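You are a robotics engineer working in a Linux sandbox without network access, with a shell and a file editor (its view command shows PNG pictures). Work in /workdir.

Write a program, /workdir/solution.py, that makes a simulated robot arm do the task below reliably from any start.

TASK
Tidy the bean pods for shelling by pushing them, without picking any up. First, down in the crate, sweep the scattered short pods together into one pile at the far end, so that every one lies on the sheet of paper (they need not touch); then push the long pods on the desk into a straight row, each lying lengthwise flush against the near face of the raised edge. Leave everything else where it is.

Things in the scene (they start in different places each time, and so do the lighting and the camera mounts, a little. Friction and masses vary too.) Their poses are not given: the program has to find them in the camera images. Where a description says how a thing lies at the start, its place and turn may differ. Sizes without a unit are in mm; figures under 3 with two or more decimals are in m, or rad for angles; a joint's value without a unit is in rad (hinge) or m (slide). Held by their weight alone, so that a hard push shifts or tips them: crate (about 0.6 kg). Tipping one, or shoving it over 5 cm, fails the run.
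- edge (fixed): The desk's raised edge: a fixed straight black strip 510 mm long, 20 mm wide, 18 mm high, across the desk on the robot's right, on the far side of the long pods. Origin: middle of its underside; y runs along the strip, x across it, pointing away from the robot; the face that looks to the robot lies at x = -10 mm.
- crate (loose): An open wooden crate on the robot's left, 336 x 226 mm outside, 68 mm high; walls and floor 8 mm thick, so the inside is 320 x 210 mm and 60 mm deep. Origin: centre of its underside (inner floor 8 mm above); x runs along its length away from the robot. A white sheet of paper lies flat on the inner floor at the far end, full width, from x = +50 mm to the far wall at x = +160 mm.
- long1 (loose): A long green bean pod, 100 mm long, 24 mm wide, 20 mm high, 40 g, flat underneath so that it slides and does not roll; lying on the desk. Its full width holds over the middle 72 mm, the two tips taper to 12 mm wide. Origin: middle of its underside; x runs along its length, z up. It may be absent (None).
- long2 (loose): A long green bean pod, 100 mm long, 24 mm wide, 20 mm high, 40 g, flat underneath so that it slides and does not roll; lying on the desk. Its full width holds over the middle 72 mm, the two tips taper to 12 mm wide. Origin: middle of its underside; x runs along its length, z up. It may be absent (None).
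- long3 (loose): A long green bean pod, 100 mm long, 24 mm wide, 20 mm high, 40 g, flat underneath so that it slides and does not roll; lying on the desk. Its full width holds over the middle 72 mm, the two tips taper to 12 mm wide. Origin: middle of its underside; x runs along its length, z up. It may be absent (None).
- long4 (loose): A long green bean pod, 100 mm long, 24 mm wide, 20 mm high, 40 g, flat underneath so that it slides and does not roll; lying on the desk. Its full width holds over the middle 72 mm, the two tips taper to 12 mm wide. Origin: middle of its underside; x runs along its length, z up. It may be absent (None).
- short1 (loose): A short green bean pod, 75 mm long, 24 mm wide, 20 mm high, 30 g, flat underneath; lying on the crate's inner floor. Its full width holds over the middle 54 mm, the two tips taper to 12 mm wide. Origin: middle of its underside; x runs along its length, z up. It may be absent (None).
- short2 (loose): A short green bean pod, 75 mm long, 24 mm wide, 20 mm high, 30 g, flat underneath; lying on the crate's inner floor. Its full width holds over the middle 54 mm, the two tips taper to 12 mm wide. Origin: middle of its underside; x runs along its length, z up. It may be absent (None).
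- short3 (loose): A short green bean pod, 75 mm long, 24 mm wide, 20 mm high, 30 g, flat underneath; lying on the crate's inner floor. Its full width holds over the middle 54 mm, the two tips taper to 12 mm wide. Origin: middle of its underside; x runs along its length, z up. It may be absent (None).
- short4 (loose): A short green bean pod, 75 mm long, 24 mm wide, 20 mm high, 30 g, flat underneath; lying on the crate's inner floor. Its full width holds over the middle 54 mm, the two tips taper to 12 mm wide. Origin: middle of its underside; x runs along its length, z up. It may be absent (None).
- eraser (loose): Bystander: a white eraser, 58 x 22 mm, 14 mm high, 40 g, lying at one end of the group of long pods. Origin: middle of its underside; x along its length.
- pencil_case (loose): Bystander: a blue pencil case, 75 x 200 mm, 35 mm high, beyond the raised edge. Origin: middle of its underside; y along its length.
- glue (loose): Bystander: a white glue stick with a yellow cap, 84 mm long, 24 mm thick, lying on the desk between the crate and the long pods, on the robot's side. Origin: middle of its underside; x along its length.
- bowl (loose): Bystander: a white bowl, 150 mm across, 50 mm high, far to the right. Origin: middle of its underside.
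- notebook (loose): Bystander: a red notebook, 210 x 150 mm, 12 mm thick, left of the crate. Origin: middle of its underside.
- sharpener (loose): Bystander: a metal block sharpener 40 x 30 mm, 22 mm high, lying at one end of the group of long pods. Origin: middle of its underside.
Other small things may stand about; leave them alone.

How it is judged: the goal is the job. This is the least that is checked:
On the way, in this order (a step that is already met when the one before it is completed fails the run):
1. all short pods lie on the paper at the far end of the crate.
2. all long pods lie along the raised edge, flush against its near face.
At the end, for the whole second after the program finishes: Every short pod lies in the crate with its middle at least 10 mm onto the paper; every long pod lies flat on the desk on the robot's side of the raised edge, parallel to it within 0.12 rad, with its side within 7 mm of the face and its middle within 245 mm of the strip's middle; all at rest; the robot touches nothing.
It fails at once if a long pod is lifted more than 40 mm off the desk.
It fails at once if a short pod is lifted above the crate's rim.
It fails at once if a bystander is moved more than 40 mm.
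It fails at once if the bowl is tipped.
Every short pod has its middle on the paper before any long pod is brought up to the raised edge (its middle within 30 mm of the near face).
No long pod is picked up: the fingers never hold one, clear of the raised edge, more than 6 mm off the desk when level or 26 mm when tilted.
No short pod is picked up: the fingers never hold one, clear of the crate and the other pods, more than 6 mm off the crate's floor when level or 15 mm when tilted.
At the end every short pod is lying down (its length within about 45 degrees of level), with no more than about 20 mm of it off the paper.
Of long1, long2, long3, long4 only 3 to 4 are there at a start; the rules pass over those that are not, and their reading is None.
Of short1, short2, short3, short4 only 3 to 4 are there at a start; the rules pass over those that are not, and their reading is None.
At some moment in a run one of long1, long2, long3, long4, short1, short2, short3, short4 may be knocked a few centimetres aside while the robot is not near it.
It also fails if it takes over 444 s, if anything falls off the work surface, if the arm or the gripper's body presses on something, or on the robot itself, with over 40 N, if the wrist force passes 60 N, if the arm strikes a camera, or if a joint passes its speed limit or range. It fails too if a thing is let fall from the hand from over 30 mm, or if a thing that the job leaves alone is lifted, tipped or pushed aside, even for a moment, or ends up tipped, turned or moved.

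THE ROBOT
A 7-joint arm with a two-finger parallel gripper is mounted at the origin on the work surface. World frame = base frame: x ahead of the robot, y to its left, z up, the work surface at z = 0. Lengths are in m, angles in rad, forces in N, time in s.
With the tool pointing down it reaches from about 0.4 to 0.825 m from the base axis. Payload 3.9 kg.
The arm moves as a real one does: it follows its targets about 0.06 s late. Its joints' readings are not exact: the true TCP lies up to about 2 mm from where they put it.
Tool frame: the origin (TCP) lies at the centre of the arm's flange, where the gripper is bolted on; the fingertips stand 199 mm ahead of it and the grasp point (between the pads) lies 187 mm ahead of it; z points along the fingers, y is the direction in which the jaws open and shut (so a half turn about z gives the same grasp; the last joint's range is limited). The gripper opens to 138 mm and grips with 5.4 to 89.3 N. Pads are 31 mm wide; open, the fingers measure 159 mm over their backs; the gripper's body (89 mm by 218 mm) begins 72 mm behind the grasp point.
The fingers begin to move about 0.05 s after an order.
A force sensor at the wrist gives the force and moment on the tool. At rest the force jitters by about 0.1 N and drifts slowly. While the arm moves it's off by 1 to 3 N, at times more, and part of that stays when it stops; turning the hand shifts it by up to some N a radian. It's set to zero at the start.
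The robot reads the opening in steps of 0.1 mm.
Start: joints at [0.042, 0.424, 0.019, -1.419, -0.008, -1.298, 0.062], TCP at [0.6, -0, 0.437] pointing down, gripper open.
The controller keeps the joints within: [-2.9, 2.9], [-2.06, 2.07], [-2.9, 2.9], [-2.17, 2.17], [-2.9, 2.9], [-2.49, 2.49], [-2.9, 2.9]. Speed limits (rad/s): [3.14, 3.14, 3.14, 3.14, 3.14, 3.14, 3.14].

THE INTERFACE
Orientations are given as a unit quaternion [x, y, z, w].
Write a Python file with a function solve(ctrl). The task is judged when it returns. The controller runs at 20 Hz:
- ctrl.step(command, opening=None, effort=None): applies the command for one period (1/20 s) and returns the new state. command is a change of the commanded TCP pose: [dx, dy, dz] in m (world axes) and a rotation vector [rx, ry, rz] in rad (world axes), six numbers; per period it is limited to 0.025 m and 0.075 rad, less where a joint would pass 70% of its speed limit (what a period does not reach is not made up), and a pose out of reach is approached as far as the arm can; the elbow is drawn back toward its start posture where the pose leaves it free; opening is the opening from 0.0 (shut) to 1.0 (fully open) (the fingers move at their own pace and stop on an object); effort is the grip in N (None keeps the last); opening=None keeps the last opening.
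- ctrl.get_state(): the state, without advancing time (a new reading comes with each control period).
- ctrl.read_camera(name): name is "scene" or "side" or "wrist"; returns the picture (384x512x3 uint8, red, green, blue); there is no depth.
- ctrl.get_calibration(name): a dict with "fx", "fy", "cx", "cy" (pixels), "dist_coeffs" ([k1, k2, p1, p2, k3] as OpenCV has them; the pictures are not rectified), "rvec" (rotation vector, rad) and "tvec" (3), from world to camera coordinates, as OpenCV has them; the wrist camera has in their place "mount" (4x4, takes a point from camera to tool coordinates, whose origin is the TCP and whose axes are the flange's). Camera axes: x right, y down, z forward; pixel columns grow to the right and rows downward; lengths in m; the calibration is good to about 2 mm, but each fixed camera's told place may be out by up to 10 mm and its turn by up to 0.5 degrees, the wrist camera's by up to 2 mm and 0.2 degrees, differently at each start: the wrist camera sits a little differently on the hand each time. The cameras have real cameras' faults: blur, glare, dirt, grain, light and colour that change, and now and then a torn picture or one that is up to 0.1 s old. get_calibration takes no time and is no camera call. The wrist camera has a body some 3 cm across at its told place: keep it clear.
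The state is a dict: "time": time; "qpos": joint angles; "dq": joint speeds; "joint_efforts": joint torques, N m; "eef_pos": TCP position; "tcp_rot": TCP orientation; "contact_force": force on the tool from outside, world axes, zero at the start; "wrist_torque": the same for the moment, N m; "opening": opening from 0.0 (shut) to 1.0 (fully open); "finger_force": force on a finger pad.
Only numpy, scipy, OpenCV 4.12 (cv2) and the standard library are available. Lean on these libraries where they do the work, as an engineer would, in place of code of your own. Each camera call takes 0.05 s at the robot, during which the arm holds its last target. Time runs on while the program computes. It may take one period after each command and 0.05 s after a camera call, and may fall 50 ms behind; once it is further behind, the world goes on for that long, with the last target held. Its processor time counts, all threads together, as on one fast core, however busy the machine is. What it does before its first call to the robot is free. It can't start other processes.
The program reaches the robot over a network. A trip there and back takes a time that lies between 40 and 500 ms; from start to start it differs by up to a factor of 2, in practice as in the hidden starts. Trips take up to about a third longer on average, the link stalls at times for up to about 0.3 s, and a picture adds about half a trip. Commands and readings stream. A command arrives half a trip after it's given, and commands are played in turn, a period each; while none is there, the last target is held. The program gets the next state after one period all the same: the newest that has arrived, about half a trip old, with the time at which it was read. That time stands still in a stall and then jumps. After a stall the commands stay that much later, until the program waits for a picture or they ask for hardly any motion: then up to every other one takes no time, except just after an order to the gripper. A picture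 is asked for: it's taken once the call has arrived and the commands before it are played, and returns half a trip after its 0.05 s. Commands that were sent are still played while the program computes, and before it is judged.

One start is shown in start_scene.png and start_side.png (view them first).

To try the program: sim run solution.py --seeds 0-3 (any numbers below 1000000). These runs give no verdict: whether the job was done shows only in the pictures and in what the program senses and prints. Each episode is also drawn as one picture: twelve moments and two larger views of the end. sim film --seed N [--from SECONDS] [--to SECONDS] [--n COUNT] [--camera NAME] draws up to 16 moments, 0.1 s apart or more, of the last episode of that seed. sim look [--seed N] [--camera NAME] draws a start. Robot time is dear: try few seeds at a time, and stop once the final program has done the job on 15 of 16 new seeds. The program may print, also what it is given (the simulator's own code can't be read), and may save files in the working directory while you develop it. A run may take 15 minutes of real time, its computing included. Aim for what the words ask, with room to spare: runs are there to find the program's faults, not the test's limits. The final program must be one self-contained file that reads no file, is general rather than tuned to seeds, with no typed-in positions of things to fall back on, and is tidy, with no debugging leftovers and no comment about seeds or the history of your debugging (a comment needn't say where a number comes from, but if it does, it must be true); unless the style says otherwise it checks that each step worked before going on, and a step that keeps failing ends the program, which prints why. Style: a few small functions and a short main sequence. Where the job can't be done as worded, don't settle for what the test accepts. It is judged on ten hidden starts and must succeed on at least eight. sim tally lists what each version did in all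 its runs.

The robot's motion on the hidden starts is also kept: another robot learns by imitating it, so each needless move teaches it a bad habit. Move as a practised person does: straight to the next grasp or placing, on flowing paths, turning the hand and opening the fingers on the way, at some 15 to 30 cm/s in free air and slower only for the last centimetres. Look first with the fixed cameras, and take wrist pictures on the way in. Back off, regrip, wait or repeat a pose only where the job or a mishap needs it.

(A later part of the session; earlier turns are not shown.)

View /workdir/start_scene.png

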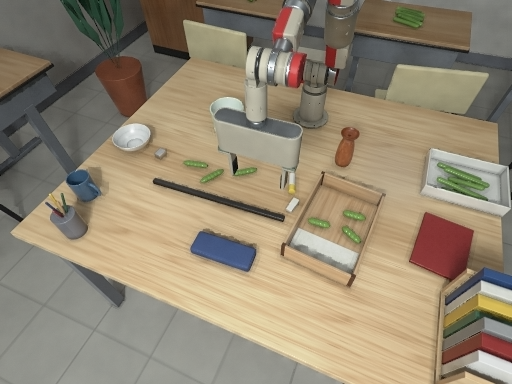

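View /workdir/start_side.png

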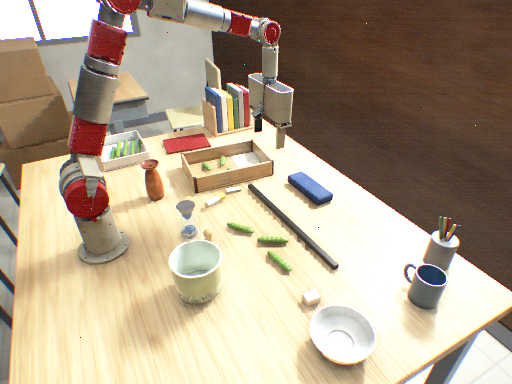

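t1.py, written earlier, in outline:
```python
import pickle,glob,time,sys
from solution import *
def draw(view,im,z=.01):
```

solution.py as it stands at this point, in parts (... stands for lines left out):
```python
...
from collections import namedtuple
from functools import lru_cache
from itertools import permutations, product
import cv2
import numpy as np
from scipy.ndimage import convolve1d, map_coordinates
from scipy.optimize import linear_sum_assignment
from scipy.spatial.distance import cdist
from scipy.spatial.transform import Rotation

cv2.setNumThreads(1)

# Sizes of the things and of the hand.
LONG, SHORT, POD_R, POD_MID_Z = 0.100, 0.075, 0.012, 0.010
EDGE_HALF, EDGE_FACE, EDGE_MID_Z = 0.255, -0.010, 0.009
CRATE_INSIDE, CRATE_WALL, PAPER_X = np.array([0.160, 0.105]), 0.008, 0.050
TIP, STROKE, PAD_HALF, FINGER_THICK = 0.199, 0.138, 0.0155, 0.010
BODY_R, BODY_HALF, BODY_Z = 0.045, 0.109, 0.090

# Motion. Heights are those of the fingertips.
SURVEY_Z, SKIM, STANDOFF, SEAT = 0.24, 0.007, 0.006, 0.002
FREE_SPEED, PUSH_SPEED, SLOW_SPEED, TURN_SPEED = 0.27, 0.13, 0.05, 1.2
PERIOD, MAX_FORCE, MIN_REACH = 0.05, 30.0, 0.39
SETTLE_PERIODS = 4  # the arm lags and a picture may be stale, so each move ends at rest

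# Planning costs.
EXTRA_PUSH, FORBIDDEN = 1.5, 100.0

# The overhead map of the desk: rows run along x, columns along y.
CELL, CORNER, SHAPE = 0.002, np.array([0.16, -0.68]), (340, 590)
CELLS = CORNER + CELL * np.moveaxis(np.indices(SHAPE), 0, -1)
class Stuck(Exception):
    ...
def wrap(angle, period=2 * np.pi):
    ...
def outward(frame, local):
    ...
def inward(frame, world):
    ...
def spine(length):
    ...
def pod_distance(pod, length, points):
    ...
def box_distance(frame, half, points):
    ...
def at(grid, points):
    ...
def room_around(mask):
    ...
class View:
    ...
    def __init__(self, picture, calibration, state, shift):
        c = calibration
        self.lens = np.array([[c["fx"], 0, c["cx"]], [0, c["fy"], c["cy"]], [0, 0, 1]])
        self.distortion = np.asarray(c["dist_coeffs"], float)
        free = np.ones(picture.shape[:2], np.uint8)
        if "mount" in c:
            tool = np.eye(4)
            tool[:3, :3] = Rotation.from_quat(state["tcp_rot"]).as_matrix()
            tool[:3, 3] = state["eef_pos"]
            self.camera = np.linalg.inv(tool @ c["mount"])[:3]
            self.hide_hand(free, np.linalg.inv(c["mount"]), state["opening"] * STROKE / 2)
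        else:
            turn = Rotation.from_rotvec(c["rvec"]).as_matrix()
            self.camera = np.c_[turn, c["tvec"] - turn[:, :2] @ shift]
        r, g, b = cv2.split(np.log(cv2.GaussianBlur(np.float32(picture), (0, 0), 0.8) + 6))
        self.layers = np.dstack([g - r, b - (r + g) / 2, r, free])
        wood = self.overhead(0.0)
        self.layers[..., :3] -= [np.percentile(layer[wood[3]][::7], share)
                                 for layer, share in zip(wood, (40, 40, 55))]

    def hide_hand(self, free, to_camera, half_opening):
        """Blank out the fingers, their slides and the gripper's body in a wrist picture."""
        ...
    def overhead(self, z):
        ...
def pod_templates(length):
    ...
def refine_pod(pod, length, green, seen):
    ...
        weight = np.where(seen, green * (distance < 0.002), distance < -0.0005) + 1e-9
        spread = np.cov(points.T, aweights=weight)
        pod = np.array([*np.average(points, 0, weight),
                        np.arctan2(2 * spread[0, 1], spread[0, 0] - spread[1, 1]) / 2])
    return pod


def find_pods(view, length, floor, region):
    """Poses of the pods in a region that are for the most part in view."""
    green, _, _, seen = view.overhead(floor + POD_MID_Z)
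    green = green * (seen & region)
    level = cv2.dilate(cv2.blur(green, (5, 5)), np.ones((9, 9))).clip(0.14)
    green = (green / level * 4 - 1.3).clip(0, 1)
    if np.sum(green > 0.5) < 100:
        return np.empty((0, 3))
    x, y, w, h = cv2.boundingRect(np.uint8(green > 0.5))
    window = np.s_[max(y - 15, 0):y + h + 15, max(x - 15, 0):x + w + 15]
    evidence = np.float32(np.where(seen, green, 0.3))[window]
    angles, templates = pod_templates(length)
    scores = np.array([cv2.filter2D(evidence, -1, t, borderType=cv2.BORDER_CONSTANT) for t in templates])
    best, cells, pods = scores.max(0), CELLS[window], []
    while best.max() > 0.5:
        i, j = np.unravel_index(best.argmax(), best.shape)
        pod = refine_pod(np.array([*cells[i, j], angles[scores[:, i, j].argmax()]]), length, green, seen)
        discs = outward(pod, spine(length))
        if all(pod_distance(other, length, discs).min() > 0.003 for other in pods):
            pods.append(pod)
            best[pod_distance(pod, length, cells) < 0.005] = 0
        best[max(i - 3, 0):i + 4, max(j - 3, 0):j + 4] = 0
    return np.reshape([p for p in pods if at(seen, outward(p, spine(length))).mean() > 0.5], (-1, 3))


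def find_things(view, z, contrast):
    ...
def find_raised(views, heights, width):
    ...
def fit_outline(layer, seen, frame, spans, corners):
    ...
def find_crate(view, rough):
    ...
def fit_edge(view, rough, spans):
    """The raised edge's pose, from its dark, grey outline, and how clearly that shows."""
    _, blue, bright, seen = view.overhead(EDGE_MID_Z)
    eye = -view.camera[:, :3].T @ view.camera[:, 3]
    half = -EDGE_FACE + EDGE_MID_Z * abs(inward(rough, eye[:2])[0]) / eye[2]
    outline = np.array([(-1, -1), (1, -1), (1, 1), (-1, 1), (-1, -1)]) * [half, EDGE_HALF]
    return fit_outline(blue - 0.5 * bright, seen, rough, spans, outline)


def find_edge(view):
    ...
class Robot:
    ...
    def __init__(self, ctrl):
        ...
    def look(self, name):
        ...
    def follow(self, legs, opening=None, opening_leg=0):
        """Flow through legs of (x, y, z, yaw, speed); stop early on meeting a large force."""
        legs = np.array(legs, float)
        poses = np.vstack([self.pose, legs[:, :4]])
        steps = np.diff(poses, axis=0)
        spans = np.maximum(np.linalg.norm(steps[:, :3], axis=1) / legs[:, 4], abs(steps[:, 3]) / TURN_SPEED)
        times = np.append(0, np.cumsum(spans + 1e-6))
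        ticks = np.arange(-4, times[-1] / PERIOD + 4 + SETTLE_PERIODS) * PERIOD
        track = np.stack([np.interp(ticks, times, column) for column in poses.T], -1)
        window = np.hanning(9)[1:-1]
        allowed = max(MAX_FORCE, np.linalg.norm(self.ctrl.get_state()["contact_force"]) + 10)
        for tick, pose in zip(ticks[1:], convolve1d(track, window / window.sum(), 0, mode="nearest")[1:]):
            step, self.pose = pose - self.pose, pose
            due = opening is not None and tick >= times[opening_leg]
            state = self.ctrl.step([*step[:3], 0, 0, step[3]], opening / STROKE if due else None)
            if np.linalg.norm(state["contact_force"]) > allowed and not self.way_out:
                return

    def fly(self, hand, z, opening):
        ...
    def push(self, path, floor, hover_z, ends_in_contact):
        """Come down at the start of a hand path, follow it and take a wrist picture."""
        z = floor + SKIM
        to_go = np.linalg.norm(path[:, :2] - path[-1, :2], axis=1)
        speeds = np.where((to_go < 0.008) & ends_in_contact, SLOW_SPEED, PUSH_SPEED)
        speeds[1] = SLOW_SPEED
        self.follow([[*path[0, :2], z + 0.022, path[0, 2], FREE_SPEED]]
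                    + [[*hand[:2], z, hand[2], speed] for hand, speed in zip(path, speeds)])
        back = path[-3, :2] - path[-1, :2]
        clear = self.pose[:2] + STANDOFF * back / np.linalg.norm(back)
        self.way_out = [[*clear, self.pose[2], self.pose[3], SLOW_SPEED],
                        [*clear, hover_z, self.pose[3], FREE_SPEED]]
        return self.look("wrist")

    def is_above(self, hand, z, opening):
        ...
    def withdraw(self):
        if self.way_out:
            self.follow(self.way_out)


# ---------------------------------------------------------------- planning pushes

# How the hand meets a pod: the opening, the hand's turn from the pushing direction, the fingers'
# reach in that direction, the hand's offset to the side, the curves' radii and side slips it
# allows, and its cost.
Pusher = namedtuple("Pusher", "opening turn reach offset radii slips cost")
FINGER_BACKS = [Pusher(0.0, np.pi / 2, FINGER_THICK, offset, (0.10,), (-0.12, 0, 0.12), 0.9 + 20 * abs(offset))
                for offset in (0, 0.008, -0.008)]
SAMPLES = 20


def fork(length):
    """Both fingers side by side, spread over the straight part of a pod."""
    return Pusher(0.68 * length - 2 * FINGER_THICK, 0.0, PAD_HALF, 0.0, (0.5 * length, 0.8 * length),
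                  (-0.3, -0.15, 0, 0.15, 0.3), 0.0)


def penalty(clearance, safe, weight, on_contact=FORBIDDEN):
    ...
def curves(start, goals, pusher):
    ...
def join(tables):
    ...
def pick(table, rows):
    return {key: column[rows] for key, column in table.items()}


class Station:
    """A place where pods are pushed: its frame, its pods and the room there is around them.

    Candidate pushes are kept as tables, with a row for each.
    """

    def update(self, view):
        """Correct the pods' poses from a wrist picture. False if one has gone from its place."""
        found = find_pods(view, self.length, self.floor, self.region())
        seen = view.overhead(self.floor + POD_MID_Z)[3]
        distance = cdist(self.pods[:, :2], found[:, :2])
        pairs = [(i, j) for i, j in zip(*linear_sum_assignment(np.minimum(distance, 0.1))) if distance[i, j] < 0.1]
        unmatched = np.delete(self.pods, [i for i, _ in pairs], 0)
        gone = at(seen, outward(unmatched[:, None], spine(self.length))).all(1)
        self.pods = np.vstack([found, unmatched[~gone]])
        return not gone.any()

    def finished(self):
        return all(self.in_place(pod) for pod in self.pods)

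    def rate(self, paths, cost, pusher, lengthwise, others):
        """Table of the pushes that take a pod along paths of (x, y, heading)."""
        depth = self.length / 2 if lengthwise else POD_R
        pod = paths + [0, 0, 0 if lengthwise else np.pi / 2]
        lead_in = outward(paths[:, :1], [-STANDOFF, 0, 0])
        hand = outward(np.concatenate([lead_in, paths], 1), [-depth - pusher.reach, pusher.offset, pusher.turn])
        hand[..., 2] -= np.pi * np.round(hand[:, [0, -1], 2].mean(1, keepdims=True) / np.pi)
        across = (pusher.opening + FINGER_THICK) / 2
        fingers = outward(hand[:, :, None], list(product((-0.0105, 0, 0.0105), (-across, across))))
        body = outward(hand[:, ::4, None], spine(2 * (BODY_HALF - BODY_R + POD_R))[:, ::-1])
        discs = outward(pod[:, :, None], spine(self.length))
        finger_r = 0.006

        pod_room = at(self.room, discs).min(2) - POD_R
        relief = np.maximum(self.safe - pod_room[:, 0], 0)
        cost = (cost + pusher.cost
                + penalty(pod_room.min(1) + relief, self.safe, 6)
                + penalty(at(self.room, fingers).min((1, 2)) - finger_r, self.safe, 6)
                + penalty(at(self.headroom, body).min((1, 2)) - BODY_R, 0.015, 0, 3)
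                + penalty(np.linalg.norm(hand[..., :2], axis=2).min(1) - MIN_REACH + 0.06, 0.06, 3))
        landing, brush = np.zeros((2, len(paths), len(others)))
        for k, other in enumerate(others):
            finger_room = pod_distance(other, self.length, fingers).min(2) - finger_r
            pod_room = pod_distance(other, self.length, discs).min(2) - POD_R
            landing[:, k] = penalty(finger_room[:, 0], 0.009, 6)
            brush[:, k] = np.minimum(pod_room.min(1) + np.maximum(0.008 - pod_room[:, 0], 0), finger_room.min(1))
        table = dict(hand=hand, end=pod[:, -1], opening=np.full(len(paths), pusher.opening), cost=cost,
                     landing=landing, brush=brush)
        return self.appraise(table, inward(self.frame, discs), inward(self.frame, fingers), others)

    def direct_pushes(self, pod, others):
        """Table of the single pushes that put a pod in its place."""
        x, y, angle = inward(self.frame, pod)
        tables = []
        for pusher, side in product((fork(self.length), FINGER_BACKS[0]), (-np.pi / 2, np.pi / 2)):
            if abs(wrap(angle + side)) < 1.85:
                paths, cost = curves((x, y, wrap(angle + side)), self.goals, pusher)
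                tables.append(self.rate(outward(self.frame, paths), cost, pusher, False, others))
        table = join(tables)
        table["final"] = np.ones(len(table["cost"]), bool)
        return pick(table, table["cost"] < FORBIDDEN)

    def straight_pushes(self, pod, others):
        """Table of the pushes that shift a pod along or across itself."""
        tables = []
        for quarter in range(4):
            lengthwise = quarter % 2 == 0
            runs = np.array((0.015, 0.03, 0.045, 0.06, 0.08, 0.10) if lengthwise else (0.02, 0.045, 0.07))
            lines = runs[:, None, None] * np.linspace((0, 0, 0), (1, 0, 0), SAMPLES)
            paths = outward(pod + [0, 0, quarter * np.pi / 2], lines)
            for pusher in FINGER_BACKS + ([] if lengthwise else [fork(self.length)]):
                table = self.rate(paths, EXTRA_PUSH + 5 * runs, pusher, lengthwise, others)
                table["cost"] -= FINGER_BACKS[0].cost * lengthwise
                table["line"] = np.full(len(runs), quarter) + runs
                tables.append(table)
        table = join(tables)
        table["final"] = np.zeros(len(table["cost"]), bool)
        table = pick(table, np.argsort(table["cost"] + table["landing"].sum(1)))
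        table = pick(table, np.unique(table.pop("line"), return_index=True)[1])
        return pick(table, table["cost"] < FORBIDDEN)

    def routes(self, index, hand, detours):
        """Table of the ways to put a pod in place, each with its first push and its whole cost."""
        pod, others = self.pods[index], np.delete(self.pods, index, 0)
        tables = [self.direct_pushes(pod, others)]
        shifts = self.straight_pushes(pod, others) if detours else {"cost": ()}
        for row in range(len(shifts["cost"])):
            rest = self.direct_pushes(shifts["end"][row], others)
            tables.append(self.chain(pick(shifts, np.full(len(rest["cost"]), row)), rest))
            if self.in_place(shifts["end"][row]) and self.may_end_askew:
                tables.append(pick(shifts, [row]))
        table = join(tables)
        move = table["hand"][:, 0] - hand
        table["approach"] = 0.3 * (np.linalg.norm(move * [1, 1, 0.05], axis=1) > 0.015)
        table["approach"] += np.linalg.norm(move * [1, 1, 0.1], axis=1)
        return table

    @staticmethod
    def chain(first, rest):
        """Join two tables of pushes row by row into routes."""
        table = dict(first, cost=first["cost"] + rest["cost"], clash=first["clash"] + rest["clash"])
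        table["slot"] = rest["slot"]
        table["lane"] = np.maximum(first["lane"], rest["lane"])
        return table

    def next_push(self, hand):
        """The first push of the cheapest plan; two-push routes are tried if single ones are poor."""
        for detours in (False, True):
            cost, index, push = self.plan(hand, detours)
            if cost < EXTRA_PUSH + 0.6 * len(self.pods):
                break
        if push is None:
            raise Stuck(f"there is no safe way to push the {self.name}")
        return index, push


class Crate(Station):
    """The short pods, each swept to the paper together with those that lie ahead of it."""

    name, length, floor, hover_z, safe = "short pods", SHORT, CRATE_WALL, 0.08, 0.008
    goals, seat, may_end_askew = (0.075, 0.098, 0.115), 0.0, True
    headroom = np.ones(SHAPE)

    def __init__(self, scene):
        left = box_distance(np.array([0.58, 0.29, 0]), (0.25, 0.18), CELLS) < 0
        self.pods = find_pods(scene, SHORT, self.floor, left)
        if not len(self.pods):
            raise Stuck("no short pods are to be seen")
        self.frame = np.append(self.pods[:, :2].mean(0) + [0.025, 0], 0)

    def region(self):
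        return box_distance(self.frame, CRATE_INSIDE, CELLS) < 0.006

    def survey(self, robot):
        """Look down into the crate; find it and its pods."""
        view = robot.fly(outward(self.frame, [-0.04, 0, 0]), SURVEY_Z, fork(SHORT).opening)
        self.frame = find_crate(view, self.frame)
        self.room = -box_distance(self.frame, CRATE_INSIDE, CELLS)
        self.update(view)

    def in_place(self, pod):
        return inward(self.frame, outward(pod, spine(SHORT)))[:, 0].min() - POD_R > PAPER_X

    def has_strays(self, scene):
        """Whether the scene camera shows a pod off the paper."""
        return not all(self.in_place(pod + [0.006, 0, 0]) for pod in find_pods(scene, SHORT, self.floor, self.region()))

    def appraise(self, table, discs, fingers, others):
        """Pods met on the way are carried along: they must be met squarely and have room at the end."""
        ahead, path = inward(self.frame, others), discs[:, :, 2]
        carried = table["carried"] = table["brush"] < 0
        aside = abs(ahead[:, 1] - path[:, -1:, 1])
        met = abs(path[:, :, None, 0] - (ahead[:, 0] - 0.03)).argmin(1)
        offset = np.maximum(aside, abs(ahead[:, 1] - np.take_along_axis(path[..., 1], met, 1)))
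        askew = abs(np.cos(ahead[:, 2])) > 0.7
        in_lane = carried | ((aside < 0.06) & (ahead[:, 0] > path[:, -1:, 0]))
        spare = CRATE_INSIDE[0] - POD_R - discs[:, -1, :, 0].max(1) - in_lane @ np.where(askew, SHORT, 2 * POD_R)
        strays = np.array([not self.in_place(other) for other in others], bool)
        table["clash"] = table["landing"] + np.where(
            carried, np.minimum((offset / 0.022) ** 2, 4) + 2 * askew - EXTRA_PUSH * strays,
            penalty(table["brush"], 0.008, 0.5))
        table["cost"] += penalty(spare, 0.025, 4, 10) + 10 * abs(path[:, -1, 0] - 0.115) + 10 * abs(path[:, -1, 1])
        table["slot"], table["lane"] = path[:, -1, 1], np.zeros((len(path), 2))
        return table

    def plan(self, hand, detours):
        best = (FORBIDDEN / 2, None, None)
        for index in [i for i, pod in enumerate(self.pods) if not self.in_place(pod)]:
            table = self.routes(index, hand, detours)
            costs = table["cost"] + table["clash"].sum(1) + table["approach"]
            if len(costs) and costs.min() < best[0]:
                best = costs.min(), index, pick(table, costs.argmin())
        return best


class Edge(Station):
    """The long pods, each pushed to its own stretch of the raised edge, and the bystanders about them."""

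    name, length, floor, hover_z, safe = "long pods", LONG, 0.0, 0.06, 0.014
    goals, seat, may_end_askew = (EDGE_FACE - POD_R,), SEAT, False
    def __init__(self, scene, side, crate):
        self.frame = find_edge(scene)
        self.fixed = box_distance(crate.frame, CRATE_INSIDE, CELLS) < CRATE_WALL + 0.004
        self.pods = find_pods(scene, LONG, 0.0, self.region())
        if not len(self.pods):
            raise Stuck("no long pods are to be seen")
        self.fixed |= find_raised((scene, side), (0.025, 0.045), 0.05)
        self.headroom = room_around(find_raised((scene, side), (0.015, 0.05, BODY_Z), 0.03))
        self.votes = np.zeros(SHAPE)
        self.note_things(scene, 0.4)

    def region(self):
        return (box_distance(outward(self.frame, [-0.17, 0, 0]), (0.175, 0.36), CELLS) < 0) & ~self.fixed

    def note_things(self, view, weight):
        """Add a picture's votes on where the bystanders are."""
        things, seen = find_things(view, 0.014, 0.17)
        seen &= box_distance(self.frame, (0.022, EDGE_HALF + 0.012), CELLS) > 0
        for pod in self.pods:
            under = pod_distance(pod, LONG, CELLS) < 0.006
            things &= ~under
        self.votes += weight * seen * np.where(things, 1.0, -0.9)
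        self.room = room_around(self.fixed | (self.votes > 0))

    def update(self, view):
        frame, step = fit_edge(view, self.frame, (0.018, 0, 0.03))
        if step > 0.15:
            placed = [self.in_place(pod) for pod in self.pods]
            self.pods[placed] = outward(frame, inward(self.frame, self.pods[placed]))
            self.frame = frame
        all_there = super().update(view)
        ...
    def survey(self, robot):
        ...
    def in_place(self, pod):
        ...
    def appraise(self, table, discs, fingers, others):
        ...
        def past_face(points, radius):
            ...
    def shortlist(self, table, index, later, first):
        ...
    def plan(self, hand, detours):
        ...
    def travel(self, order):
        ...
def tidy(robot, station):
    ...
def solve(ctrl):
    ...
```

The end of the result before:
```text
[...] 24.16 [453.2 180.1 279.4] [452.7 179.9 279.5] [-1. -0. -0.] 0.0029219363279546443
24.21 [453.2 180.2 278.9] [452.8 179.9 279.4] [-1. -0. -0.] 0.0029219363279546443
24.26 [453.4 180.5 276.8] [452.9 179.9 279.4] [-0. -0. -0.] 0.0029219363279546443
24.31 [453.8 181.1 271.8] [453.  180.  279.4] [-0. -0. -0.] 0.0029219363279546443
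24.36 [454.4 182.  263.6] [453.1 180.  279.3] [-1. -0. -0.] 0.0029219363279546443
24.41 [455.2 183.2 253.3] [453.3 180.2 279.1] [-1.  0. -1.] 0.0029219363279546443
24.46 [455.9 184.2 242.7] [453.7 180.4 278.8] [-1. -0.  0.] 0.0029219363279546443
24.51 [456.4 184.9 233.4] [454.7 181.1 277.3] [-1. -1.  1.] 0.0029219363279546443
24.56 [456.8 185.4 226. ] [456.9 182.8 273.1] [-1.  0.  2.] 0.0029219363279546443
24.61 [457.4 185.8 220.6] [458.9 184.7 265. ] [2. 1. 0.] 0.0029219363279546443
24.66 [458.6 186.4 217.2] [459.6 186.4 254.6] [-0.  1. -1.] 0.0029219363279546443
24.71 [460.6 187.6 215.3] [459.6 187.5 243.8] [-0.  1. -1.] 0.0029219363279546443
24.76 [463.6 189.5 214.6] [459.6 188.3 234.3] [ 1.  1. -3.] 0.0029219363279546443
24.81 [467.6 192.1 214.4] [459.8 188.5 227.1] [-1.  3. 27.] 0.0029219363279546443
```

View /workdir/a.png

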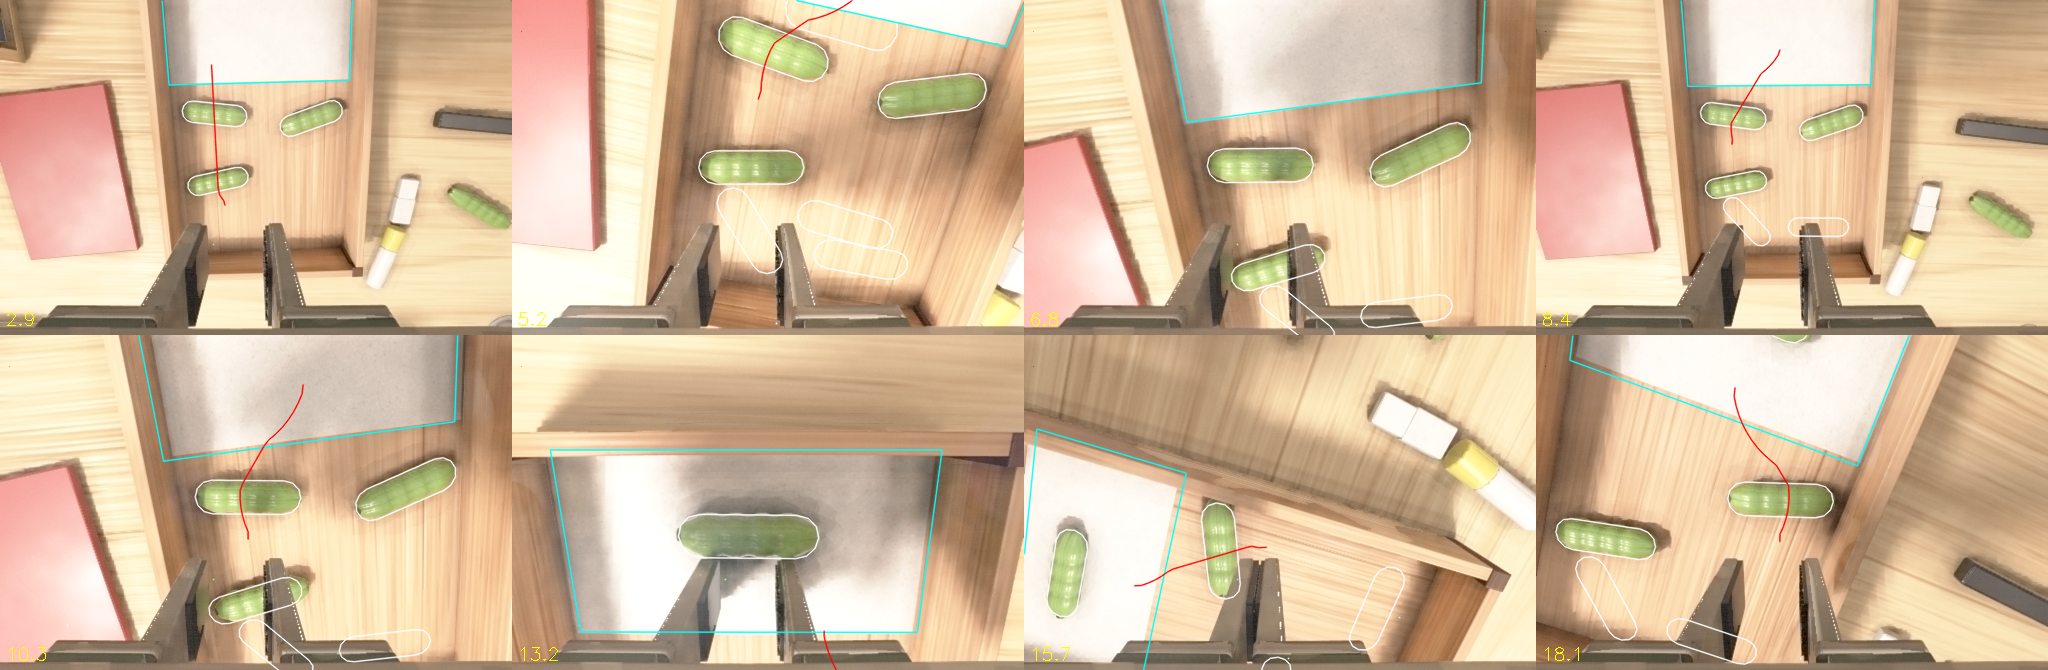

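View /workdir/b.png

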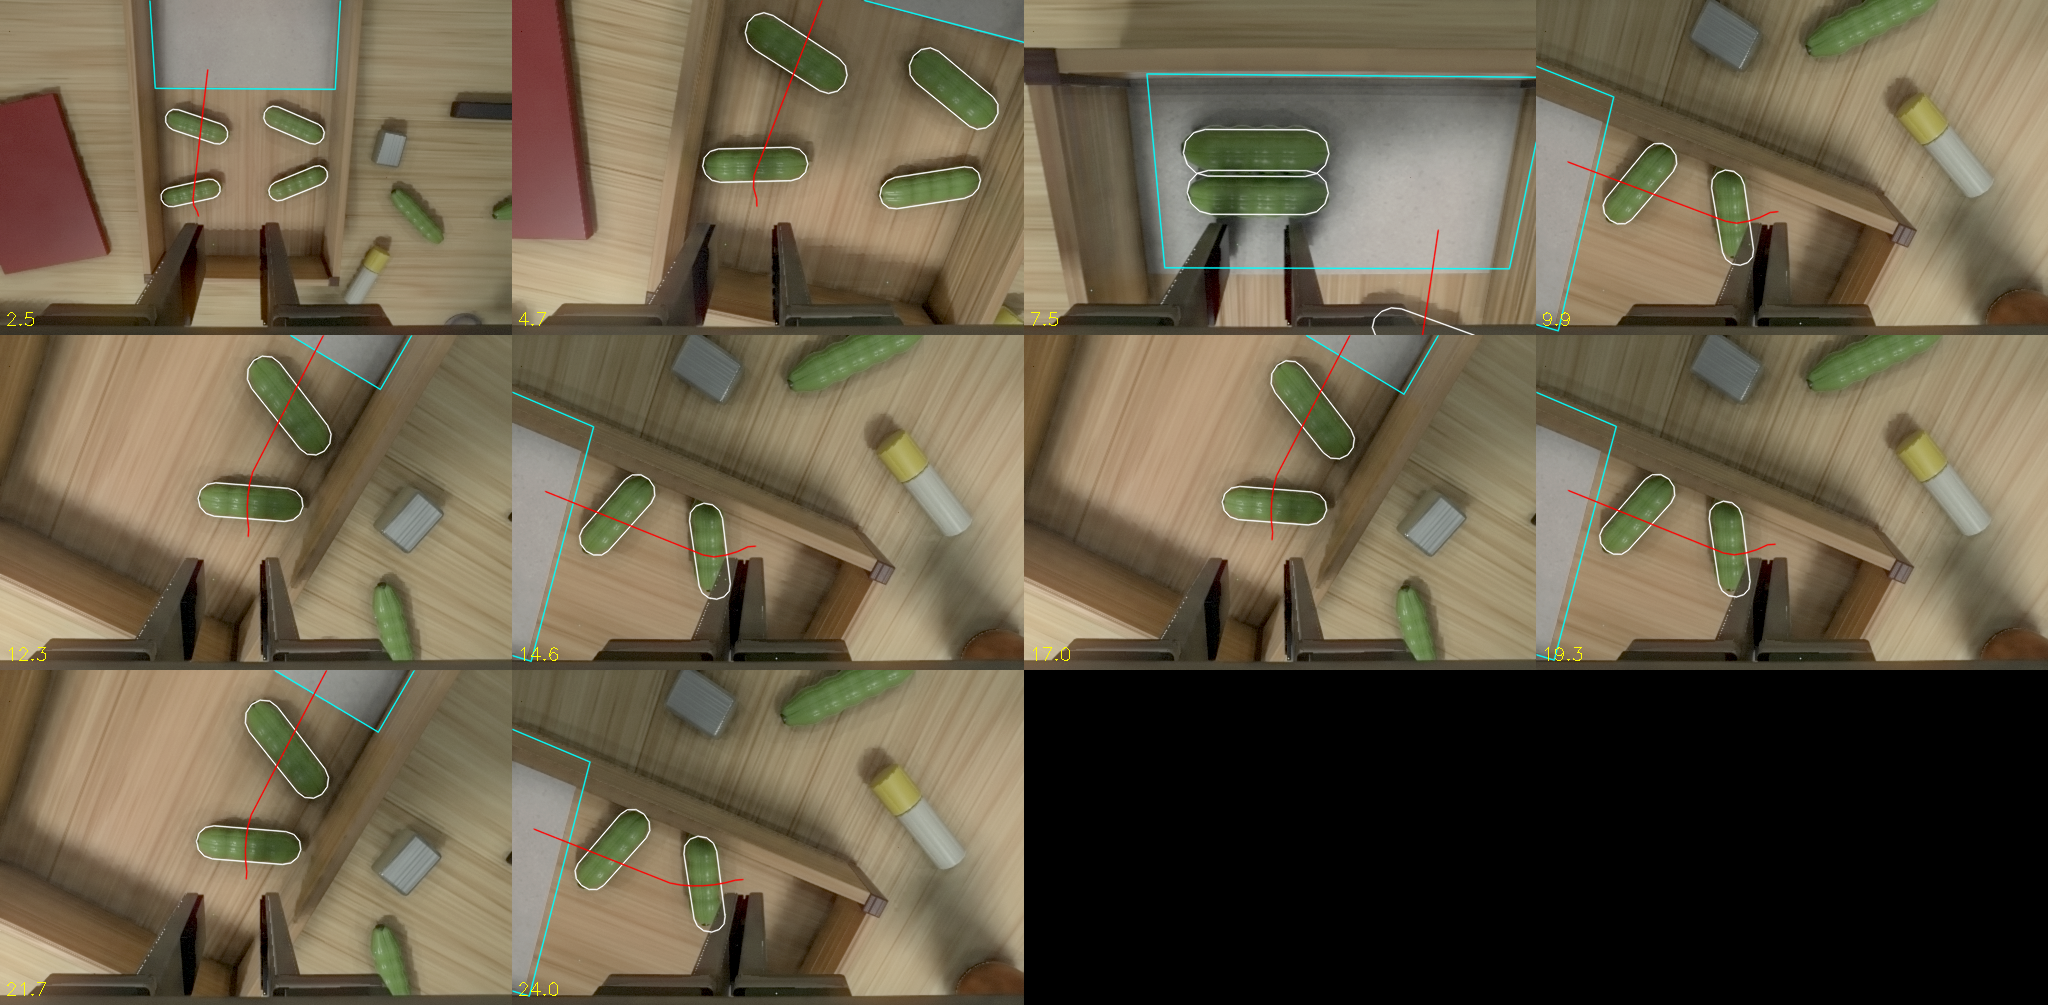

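```bash
cd /workdir; cat > trk.py <<'E'
import pickle,numpy as np,sys
from scipy.spatial.transform import Rotation as R
import matplotlib;matplotlib.use('Agg');import matplotlib.pyplot as plt
E
python3 -c "import matplotlib" ; python3 - <<'E'
import pickle,numpy as np
from scipy.spatial.transform import Rotation as R
np.set_printoptions(suppress=True,precision=3,linewidth=200)
D=pickle.load(open('/workdir/d/r187094.pkl','rb'))
def rv(s):return (R.from_quat(s['tcp_rot'])*R.from_quat([1,0,0,0]).inv()).as_euler('zyx')
P=np.array([.6,0,.4372,0]);L=[]
for c,s in D['log']:
    P=P+[*c[:3],c[5]];L.append((round(s['time'],2),'   ',P*[1e3,1e3,1e3,1],(s['eef_pos']*1e3).round(1),rv(s),s['dq'].round(2)))
for n,im,s in D['pics']:L.append((round(s['time'],2),'PIC','',(s['eef_pos']*1e3).round(1),rv(s),s['dq'].round(2)))
for l in sorted(L,key=lambda l:l[0]):
    if 11.2<l[0]<12.8 or 13.7<l[0]<15.1 or 6.8<l[0]<7.9:print(*l)
E
```

```text
6.81     [604.116 293.93  214.413  -0.01 ] [574.9 297.9 214.2] [-0.012  0.001 -0.001] [-0.15  0.16  0.04  0.32 -0.03 -0.17 -0.1 ]
6.86     [607.844 293.328 214.413  -0.01 ] [581.2 297.  214.2] [-0.012  0.001 -0.001] [-0.14  0.16  0.04  0.33 -0.04 -0.17 -0.1 ]
6.91     [610.01  292.979 214.413  -0.01 ] [587.5 296.2 214.2] [-0.012  0.001 -0.001] [-0.14  0.16  0.05  0.33 -0.04 -0.17 -0.1 ]
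6.96     [610.906 292.834 214.413  -0.01 ] [593.8 295.2 214.1] [-0.011  0.001 -0.   ] [-0.14  0.16  0.05  0.32 -0.04 -0.17 -0.09]
7.01     [611.1   292.803 214.413  -0.01 ] [599.8 294.2 214.1] [-0.012  0.    -0.   ] [-0.13  0.14  0.04  0.29 -0.04 -0.13 -0.08]
7.06     [611.1   292.803 214.413  -0.01 ] [605.1 292.9 214. ] [-0.012 -0.001  0.   ] [-0.13  0.11  0.04  0.22 -0.03 -0.06 -0.06]
7.11     [611.1   292.803 214.413  -0.01 ] [609.7 291.4 213.9] [-0.014 -0.004  0.002] [-0.12  0.07  0.02  0.14 -0.02  0.05 -0.04]
7.16     [611.1   292.803 214.413  -0.01 ] [613.1 289.2 214.1] [-0.017 -0.006  0.003] [-0.11  0.03  0.01  0.07 -0.01 -0.05 -0.02]
7.21     [611.1   292.803 214.413  -0.01 ] [614.6 286.6 214.3] [-0.02  -0.005  0.   ] [-0.    0.01 -0.07  0.02 -0.02 -0.05 -0.04]
7.55 PIC  [609.1 297.1 214.2] [-0.003 -0.     0.001] [ 0.02 -0.    0.02  0.    0.03  0.01  0.01]
7.67     [611.1   292.803 214.413  -0.01 ] [609.7 296.4 214.1] [-0.004 -0.001  0.001] [-0.01 -0.   -0.    0.   -0.01  0.    0.  ]
7.72     [611.01  292.817 214.413  -0.01 ] [610.  296.  214.2] [-0.005 -0.002  0.001] [-0.02  0.    0.   -0.01  0.    0.01 -0.  ]
7.78     [610.611 292.882 214.413  -0.01 ] [610.1 295.5 214.1] [-0.005 -0.002  0.001] [-0.01  0.    0.   -0.    0.01  0.    0.  ]
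7.83     [609.74  293.022 214.71   -0.01 ] [610.3 295.2 214.1] [-0.006 -0.002  0.001] [-0.01  0.    0.    0.    0.    0.   -0.  ]
7.88     [608.473 293.227 216.216  -0.01 ] [610.4 295.  214.1] [-0.006 -0.002  0.001] [-0. -0.  0. -0. -0. -0.  0.]
11.23     [450.487 182.188 279.413   0.059] [451.1 181.3 279.6] [-0.228 -0.     0.   ] [-0.19 -0.04  0.26 -0.05 -0.14  0.01 -1.07]
11.28     [450.369 182.342 279.413   0.119] [451.  181.5 279.6] [-0.168 -0.     0.   ] [-0.19 -0.04  0.26 -0.05 -0.13  0.01 -1.08]
11.33     [450.25  182.497 279.413   0.179] [450.8 181.6 279.6] [-0.108 -0.     0.   ] [-0.19 -0.04  0.25 -0.05 -0.12  0.01 -1.08]
11.38     [450.132 182.651 279.413   0.239] [450.7 181.8 279.6] [-0.047 -0.     0.   ] [-0.18 -0.04  0.24 -0.05 -0.12  0.01 -1.08]
11.43     [450.014 182.805 279.413   0.299] [450.6 181.9 279.6] [ 0.013 -0.     0.   ] [-0.18 -0.04  0.24 -0.05 -0.12  0.01 -1.09]
11.48     [449.903 182.951 279.413   0.356] [450.5 182.1 279.6] [ 0.074 -0.     0.   ] [-0.17 -0.04  0.23 -0.05 -0.12  0.   -1.09]
11.53     [449.807 183.076 279.413   0.404] [450.4 182.2 279.6] [ 0.134 -0.     0.   ] [-0.17 -0.03  0.23 -0.05 -0.11  0.   -1.09]
11.58     [449.738 183.166 279.413   0.439] [450.2 182.4 279.6] [ 0.194 -0.     0.   ] [-0.17 -0.03  0.23 -0.04 -0.11  0.   -1.1 ]
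11.63     [449.697 183.219 279.413   0.46 ] [450.1 182.5 279.6] [ 0.255 -0.     0.   ] [-0.17 -0.03  0.22 -0.04 -0.11  0.   -1.09]
11.68     [449.68  183.241 279.413   0.469] [450.  182.7 279.6] [ 0.314 -0.     0.   ] [-0.15 -0.03  0.2  -0.04 -0.1   0.   -1.06]
11.73     [449.677 183.246 279.413   0.47 ] [449.9 182.8 279.6] [ 0.369 -0.     0.   ] [-0.13 -0.03  0.17 -0.03 -0.08  0.   -0.94]
11.78     [449.677 183.246 279.413   0.47 ] [449.8 182.9 279.7] [ 0.414 -0.     0.   ] [-0.09 -0.02  0.12 -0.02 -0.06  0.   -0.74]
11.83     [449.677 183.246 279.413   0.47 ] [449.8 183.  279.7] [ 0.447 -0.     0.   ] [-0.04 -0.01  0.05 -0.01 -0.03  0.   -0.49]
11.88     [449.677 183.246 279.413   0.47 ] [449.7 183.  279.7] [ 0.466 -0.     0.   ] [-0.   -0.   -0.    0.   -0.   -0.   -0.25]
11.93     [449.677 183.246 279.413   0.47 ] [449.7 183.  279.7] [ 0.474 -0.     0.   ] [ 0.01 -0.   -0.    0.   -0.01  0.   -0.09]
12.28 PIC  [448.7 182.7 279.8] [ 0.474 -0.    -0.   ] [ 0.01  0.   -0.01 -0.    0.01  0.   -0.  ]
12.38     [449.677 183.246 279.413   0.47 ] [448.7 182.7 279.8] [ 0.473 -0.    -0.   ] [ 0.01  0.   -0.   -0.    0.    0.   -0.  ]
12.43     [449.682 183.242 279.413   0.468] [448.7 182.8 279.8] [ 0.473 -0.    -0.   ] [ 0.01  0.   -0.    0.    0.   -0.    0.  ]
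12.48     [449.708 183.225 279.413   0.459] [448.6 182.8 279.8] [ 0.473 -0.    -0.   ] [ 0.   -0.   -0.01 -0.    0.   -0.    0.01]
12.53     [449.768 183.185 279.413   0.436] [448.6 182.8 279.8] [ 0.472 -0.    -0.   ] [ 0.   -0.   -0.   -0.    0.    0.    0.01]
12.58     [449.867 183.118 279.413   0.399] [448.6 182.8 279.8] [ 0.472 -0.    -0.   ] [ 0.03 -0.   -0.04 -0.    0.02  0.01  0.01]
12.63     [450.    183.028 279.413   0.348] [448.4 182.7 279.8] [ 0.471 -0.    -0.   ] [ 0.05  0.   -0.06 -0.    0.03  0.    0.  ]
12.68     [450.153 182.925 279.413   0.29 ] [448.2 182.6 279.8] [ 0.466  0.    -0.   ] [ 0.07  0.01 -0.09  0.02  0.04 -0.03  0.11]
12.73     [450.312 182.818 279.413   0.23 ] [448.4 182.6 279.8] [ 0.453 -0.    -0.   ] [ 0.1   0.03 -0.14  0.05  0.06 -0.01  0.3 ]
12.78     [450.471 182.71  279.413   0.17 ] [448.8 182.7 279.9] [ 0.428 -0.001  0.   ] [ 0.15  0.03 -0.2   0.05  0.09  0.01  0.55]
13.73     [453.492 180.674 279.413  -0.97 ] [452.1 181.2 279.7] [-0.683 -0.002  0.001] [ 0.18  0.06 -0.25  0.05  0.15 -0.02  1.06]
13.78     [453.648 180.569 279.413  -1.028] [452.2 181.1 279.7] [-0.744 -0.002  0.001] [ 0.18  0.06 -0.25  0.05  0.15 -0.02  1.07]
13.83     [453.789 180.474 279.413  -1.082] [452.4 181.  279.7] [-0.804 -0.002  0.001] [ 0.18  0.06 -0.24  0.05  0.15 -0.02  1.07]
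13.88     [453.902 180.397 279.413  -1.124] [452.6 180.9 279.7] [-0.864 -0.002  0.001] [ 0.17  0.06 -0.24  0.05  0.15 -0.02  1.07]
13.93     [453.978 180.346 279.413  -1.153] [452.7 180.8 279.7] [-0.925 -0.002  0.001] [ 0.17  0.06 -0.24  0.05  0.15 -0.02  1.07]
13.98     [454.018 180.319 279.413  -1.168] [452.9 180.7 279.7] [-0.985 -0.002  0.001] [ 0.16  0.06 -0.23  0.05  0.14 -0.02  1.06]
14.03     [454.032 180.31  279.413  -1.173] [453.  180.6 279.6] [-1.043 -0.002  0.001] [ 0.15  0.06 -0.21  0.04  0.13 -0.02  1.  ]
14.08     [454.034 180.308 279.413  -1.174] [453.2 180.6 279.6] [-1.094 -0.002  0.001] [ 0.11  0.05 -0.16  0.04  0.11 -0.02  0.83]
14.13     [454.034 180.308 279.413  -1.174] [453.3 180.5 279.6] [-1.133 -0.002  0.001] [ 0.07  0.03 -0.1   0.02  0.06 -0.01  0.61]
14.18     [454.034 180.308 279.413  -1.174] [453.3 180.6 279.6] [-1.16  -0.002  0.001] [ 0.02  0.01 -0.03  0.01  0.02 -0.    0.38]
14.23     [454.034 180.308 279.413  -1.174] [453.3 180.6 279.6] [-1.173 -0.002  0.001] [-0.   -0.    0.    0.    0.   -0.01  0.18]
14.28     [454.034 180.308 279.413  -1.174] [453.3 180.6 279.6] [-1.179 -0.002  0.001] [-0.01 -0.    0.   -0.    0.   -0.01  0.06]
14.62 PIC  [454.4 180.6 278.7] [-1.177  0.    -0.001] [-0.01  0.    0.01 -0.   -0.    0.    0.  ]
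14.73     [454.034 180.308 279.413  -1.174] [454.5 180.5 278.7] [-1.177  0.    -0.001] [-0.01 -0.    0.01  0.   -0.    0.   -0.  ]
14.78     [454.029 180.312 279.413  -1.172] [454.5 180.5 278.6] [-1.177  0.    -0.001] [-0.  0.  0. -0. -0. -0. -0.]
14.83     [454.005 180.33  279.413  -1.162] [454.4 180.5 278.6] [-1.176  0.001 -0.001] [-0.   -0.    0.   -0.    0.   -0.   -0.03]
14.88     [453.95  180.371 279.413  -1.14 ] [454.4 180.4 278.6] [-1.176  0.001 -0.001] [-0.    0.    0.   -0.   -0.   -0.   -0.01]
14.93     [453.858 180.439 279.413  -1.102] [454.5 180.5 278.5] [-1.175  0.001 -0.001] [-0.03 -0.    0.04 -0.   -0.02 -0.   -0.  ]
14.98     [453.734 180.53  279.413  -1.052] [454.7 180.6 278.4] [-1.174  0.001 -0.001] [-0.05 -0.01  0.07 -0.   -0.04  0.   -0.  ]
15.03     [453.592 180.635 279.413  -0.994] [454.8 180.7 278.6] [-1.17   0.001 -0.001] [-0.07 -0.03  0.1   0.   -0.06 -0.01 -0.1 ]
15.08     [453.445 180.745 279.413  -0.934] [455.2 181.  279.2] [-1.156  0.    -0.001] [-0.1  -0.04  0.15  0.   -0.09 -0.01 -0.29]
Traceback (most recent call last):
  File "<string>", line 1, in <module>
    import matplotlib
ModuleNotFoundError: No module named 'matplotlib'
```

```bash
cd /workdir; python3 - <<'E'
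import pickle,numpy as np
from solution import *
np.set_printoptions(suppress=True,precision=3,linewidth=200)
D=pickle.load(open('/workdir/d/r213202.pkl','rb'))
for e in [e for e in D['ev'] if e[0]=='upd'][:8]:
    n,im,s=D['pics'][e[1]-1];v=View(im,D['cal'][n],s,0);g,b,br,seen=v.overhead(.018)
    L=np.log(cv2.GaussianBlur(np.float32(im),(0,0),.8)+6);print('ref',np.median(L[...,1]-L[...,0]-v.layers[...,0]))
    from t1 import draw
    o=draw(v,im,.018)
    for p in e[3]:
        m=(pod_distance(p,SHORT,CELLS)<-.003)&seen
        if m.sum()>20:print('   ',np.median(o[m],0),np.median(g[m]).round(2),np.median(b[m]).round(2))
E
```

```text
ref -0.22619994
    [154. 175.  91.] 0.33 -0.13
    [160. 182. 100.] 0.34 -0.07
    [157. 176.  93.] 0.34 -0.11
ref -0.27520013
    [189. 217. 111.] 0.41 -0.11
    [141. 162.  79.] 0.4 -0.11
    [132. 150.  74.] 0.41 -0.14
    [255. 230. 173.] 0.11 0.14
    [255. 233. 178.] 0.11 0.17
    [255. 225. 170.] 0.09 0.14
    [255. 238. 188.] 0.12 0.21
ref -0.21428081
    [136. 157.  78.] 0.35 -0.16
    [134.  154.5  80. ] 0.34 -0.09
    [178. 205. 107.] 0.33 -0.11
ref -0.22323428
    [157. 178.  93.] 0.33 -0.13
    [158. 179.  96.] 0.34 -0.11
    [160.5 183.  100. ] 0.34 -0.07
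    [245. 193. 140.] -0.01 0.0
    [249.  204.5 151. ] 0.01 0.04
ref -0.21201107
    [141. 163.  80.] 0.35 -0.16
    [134.  154.5  77. ] 0.34 -0.14
    [164.5 188.5  97. ] 0.32 -0.13
ref -0.23904185
    [100. 111.  70.] 0.31 0.05
ref -0.22107092
    [171. 197. 107.] 0.35 -0.07
    [165. 189. 103.] 0.34 -0.08
    [252. 208. 153.] 0.02 0.04
ref -0.24491529
    [156. 179.  92.] 0.36 -0.11
    [131. 152.  77.] 0.37 -0.14
    [251. 211. 157.] 0.04 0.08
```

```bash
cd /workdir; cat > ed3.py <<'E'
s=open('solution.py').read()
def rep(a,b,n=1):
    global s
    assert s.count(a)>=1,a
    s=s.replace(a,b)
rep("SURVEY_Z, SKIM, STANDOFF, SEAT = 0.24, 0.007, 0.006, 0.002","SURVEY_Z, SKIM, BACK_OFF, SEAT = 0.24, 0.009, 0.007, 0.002")
rep("CRATE_INSIDE, CRATE_WALL, PAPER_X = np.array([0.160, 0.105]), 0.008, 0.050","CRATE_INSIDE, CRATE_WALL, CRATE_RIM, PAPER_X = np.array([0.160, 0.105]), 0.008, 0.068, 0.050")
rep("self.pose[:2] + STANDOFF * back","self.pose[:2] + BACK_OFF * back")
rep('''                                 for layer, share in zip(wood, (40, 40, 55))]
''','''                                 for layer, share in zip(wood, (40, 40, 55))]
        self.layers[picture[..., 0] > 248, 0] = 0  # clipped red would pass for green
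        self.eye = -self.camera[:, :3].T @ self.camera[:, 3]
''')
rep('''    eye = -view.camera[:, :3].T @ view.camera[:, 3]
''','')
rep("abs(inward(rough, eye[:2])[0]) / eye[2]","abs(inward(rough, view.eye[:2])[0]) / view.eye[2]")
rep('''def find_pods(view, length, floor, region):
    """Poses of the pods in a region that are for the most part in view."""
    green, _, _, seen = view.overhead(floor + POD_MID_Z)
    green = green * (seen & region)
''','''def find_pods(green, seen, length):
    """Poses of the pods in a map of green that are for the most part in view."""
''')
rep(".clip(0.14)",".clip(0.19)")
rep("np.arange(-4, times[-1] / PERIOD + 4 + SETTLE_PERIODS)","np.arange(-4, times[-1] / PERIOD + 5 + SETTLE_PERIODS)")
rep("np.hanning(9)[1:-1]","np.hanning(10)[1:]")
rep("np.hanning(10)[1:]","np.hanning(11)[1:-1]")
rep("SETTLE_PERIODS = 4","SETTLE_PERIODS = 3")
rep("z + 0.022, path[0, 2], FREE_SPEED]]","z + 0.025, path[0, 2], 0.2]]")
rep('''# reach in that direction, the hand's offset to the side, the curves' radii and side slips it
# allows, and its cost.
Pusher = namedtuple("Pusher", "opening turn reach offset radii slips cost")
FINGER_BACKS = [Pusher(0.0, np.pi / 2, FINGER_THICK, offset, (0.10,), (-0.12, 0, 0.12), 0.9 + 20 * abs(offset))
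''','''# reach in that direction, the hand's offset to the side, the gap left on coming down, the curves'
# radii and side slips it allows, and its cost.
Pusher = namedtuple("Pusher", "opening turn reach offset gap radii slips cost")
FINGER_BACKS = [Pusher(0.0, np.pi / 2, FINGER_THICK, offset, 0.010, (0.10,), (-0.12, 0, 0.12), 0.9 + 20 * abs(offset))
''')
rep("0.0, PAD_HALF, 0.0, (0.5","0.0, PAD_HALF, 0.0, 0.012, (0.5")
a=s.index("    def update(self, view):\n        \"\"\"Correct");b=s.index("    def finished")
s=s[:a]+'''    def pods_in(self, view):
        return find_pods(*self.greenery(view), self.length)

    def update(self, view):
        """Correct the pods' poses from a wrist picture. False if one has gone from its place."""
        green, seen = self.greenery(view)
        found = find_pods(green, seen, self.length)
        distance = cdist(self.pods[:, :2], found[:, :2]).clip(0, 0.1)
        matched = [i for i, j in zip(*linear_sum_assignment(distance)) if distance[i, j] < 0.1]
        others = np.delete(self.pods, matched, 0)
        discs = outward(others[:, None], spine(self.length))
        gone = np.sum(at(seen, discs) & (at(green, discs) < 0.06), 1) >= 3
        self.pods = np.vstack([found, others[~gone]])
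        return not gone.any()

'''+s[b:]
rep('''    def rate(self, paths, cost, pusher, lengthwise, others):
        """Table of the pushes that take a pod along paths of (x, y, heading)."""
''','''    def rate(self, paths, cost, pusher, others, lengthwise=False, skew=0.0):
        """Table of the pushes that take a pod along paths of (x, y, heading).

        A pod that lies skewed to the hand is first turned square by the finger that meets it.
        """
''')
rep('''        lead_in = outward(paths[:, :1], [-STANDOFF, 0, 0])
''','''        pod[:, 0, 2] += skew
        lead_in = outward(paths[:, :1], [-pusher.gap - 0.45 * self.length * abs(skew), 0, 0])
''')
rep("penalty(at(self.room, fingers).min((1, 2)) - finger_r, self.safe, 6)","penalty(at(self.room, fingers).min((1, 2)) - finger_r - 0.002, 0.012, 6)")
rep("penalty(finger_room[:, 0], 0.009, 6)","penalty(finger_room[:, 0] - 0.002, 0.010, 6)")
rep('''    def direct_pushes(self, pod, others):''','''    def direct_pushes(self, pod, others, thorough):''')
rep('''        for pusher, side in product((fork(self.length), FINGER_BACKS[0]), (-np.pi / 2, np.pi / 2)):
            if abs(wrap(angle + side)) < 1.85:
                paths, cost = curves((x, y, wrap(angle + side)), self.goals, pusher)
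                tables.append(self.rate(outward(self.frame, paths), cost, pusher, False, others))
''','''        for heading in wrap(angle + np.array([-np.pi / 2, np.pi / 2])):
            ways = [(fork(self.length), 0.0), (fork(self.length), np.clip(heading, -0.45, 0.45)), (FINGER_BACKS[0], 0.0)]
            for pusher, skew in ways[:(3 if thorough else 1) * (abs(heading) < 1.85)]:
                paths, cost = curves((x, y, heading - skew), self.goals, pusher)
                cost += self.skew_cost * abs(skew)
                tables.append(self.rate(outward(self.frame, paths), cost, pusher, others, skew=skew))
''')
rep("EXTRA_PUSH + 5 * runs, pusher, lengthwise, others)","EXTRA_PUSH + 5 * runs, pusher, others, lengthwise)")
rep("self.direct_pushes(pod, others)]","self.direct_pushes(pod, others, True)]")
rep('self.direct_pushes(shifts["end"][row], others)','self.direct_pushes(shifts["end"][row], others, False)')
rep('table["approach"] = 0.3 *','table["approach"] = 0.8 *')
rep("goals, seat, may_end_askew = (0.075, 0.098, 0.115), 0.0, True","goals, seat, skew_cost, may_end_askew = (0.075, 0.098, 0.115), 0.0, 0.0, True")
rep("goals, seat, may_end_askew = (EDGE_FACE - POD_R,), SEAT, False","goals, seat, skew_cost, may_end_askew = (EDGE_FACE - POD_R,), SEAT, 0.5, False")
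rep('''        self.pods = find_pods(scene, SHORT, self.floor, left)
''','''        green, _, _, seen = scene.overhead(self.floor + POD_MID_Z)
        self.pods = find_pods(green * left, seen, SHORT)
''')
rep('''    def region(self):
        return box_distance(self.frame, CRATE_INSIDE, CELLS) < 0.006
''','''    def greenery(self, view):
        """Maps of the green in the crate and of what the camera sees past the walls."""
        z = self.floor + POD_MID_Z
        green, _, _, seen = view.overhead(z)
        at_rim = CELLS + (view.eye[:2] - CELLS) * (CRATE_RIM - z) / (view.eye[2] - z)
        inside = self.room > -0.004
        seen &= (box_distance(self.frame, CRATE_INSIDE, at_rim) < -0.002) | ~inside
        return green * seen * inside, seen
''')
rep("for pod in find_pods(scene, SHORT, self.floor, self.region()))","for pod in self.pods_in(scene))")
rep("self.pods = find_pods(scene, LONG, 0.0, self.region())","self.pods = self.pods_in(scene)")
rep('''    def region(self):
        return (box_distance(outward(self.frame, [-0.17, 0, 0]), (0.175, 0.36), CELLS) < 0) & ~self.fixed
''','''    def greenery(self, view):
        """Maps of the green on the robot's side of the edge and of what the camera sees."""
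        green, _, _, seen = view.overhead(POD_MID_Z)
        near = box_distance(outward(self.frame, [-0.17, 0, 0]), (0.175, 0.36), CELLS) < 0
        return green * (seen & near & ~self.fixed), seen
''')
rep('''        self.pods = self.pods_in(scene)
        if not len(self.pods):
            raise Stuck("no long pods are to be seen")
        self.fixed |= find_raised((scene, side), (0.025, 0.045), 0.05)
''','''        self.fixed |= find_raised((scene, side), (0.025, 0.045), 0.05)
        self.pods = self.pods_in(scene)
        if not len(self.pods):
            raise Stuck("no long pods are to be seen")
''')
rep("return\n\n    def fly","return\n\n    def fly")
open('solution.py','w').write(s)
s=open('t1.py').read()
s=s.replace("def draw","_fp=find_pods\ndef find_pods(v,L,f,reg):\n    g,_,_,seen=v.overhead(f+.01);return _fp(g*reg*seen,seen,L)\ndef draw")
open('t1.py','w').write(s)
E
python3 ed3.py; python3 t1.py | cut -c1-30 | head -8; python3 t2.py c 0 8; python3 t2.py e 0 100 | awk '{print $3}' | sort | uniq -c
```

```text
d/p184915.pkl 3 2 3 2 [ 0.528 
d/p187094.pkl 4 4 3 3 [ 0.541 
d/p200423.pkl 4 4 4 3 [ 0.559 
d/p217623.pkl 4 3 4 4 [0.518 0
d/p223121.pkl 3 3 4 4 [ 0.584 
d/p229859.pkl 3 3 3 3 [ 0.528 
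d/p230520.pkl 4 4 4 4 [ 0.469 
d/p243902.pkl 4 3 3 3 [ 0.482 
0 4 True ['F0.8', 'F0.8'] 0.16
1 3 True ['F0.8', 'F0.6'] 0.09
2 3 True ['F0.8', 'F0.5'] 0.09
3 4 True ['F0.8', 'F0.9'] 0.15
4 4 True ['F0.8', 'F0.9'] 0.15
5 4 True ['F0.7', 'F0.8'] 0.16
6 4 True ['F0.7', 'F0.9'] 0.15
7 4 True ['F0.7', 'F0.9'] 0.16
      1 False
     99 True
```

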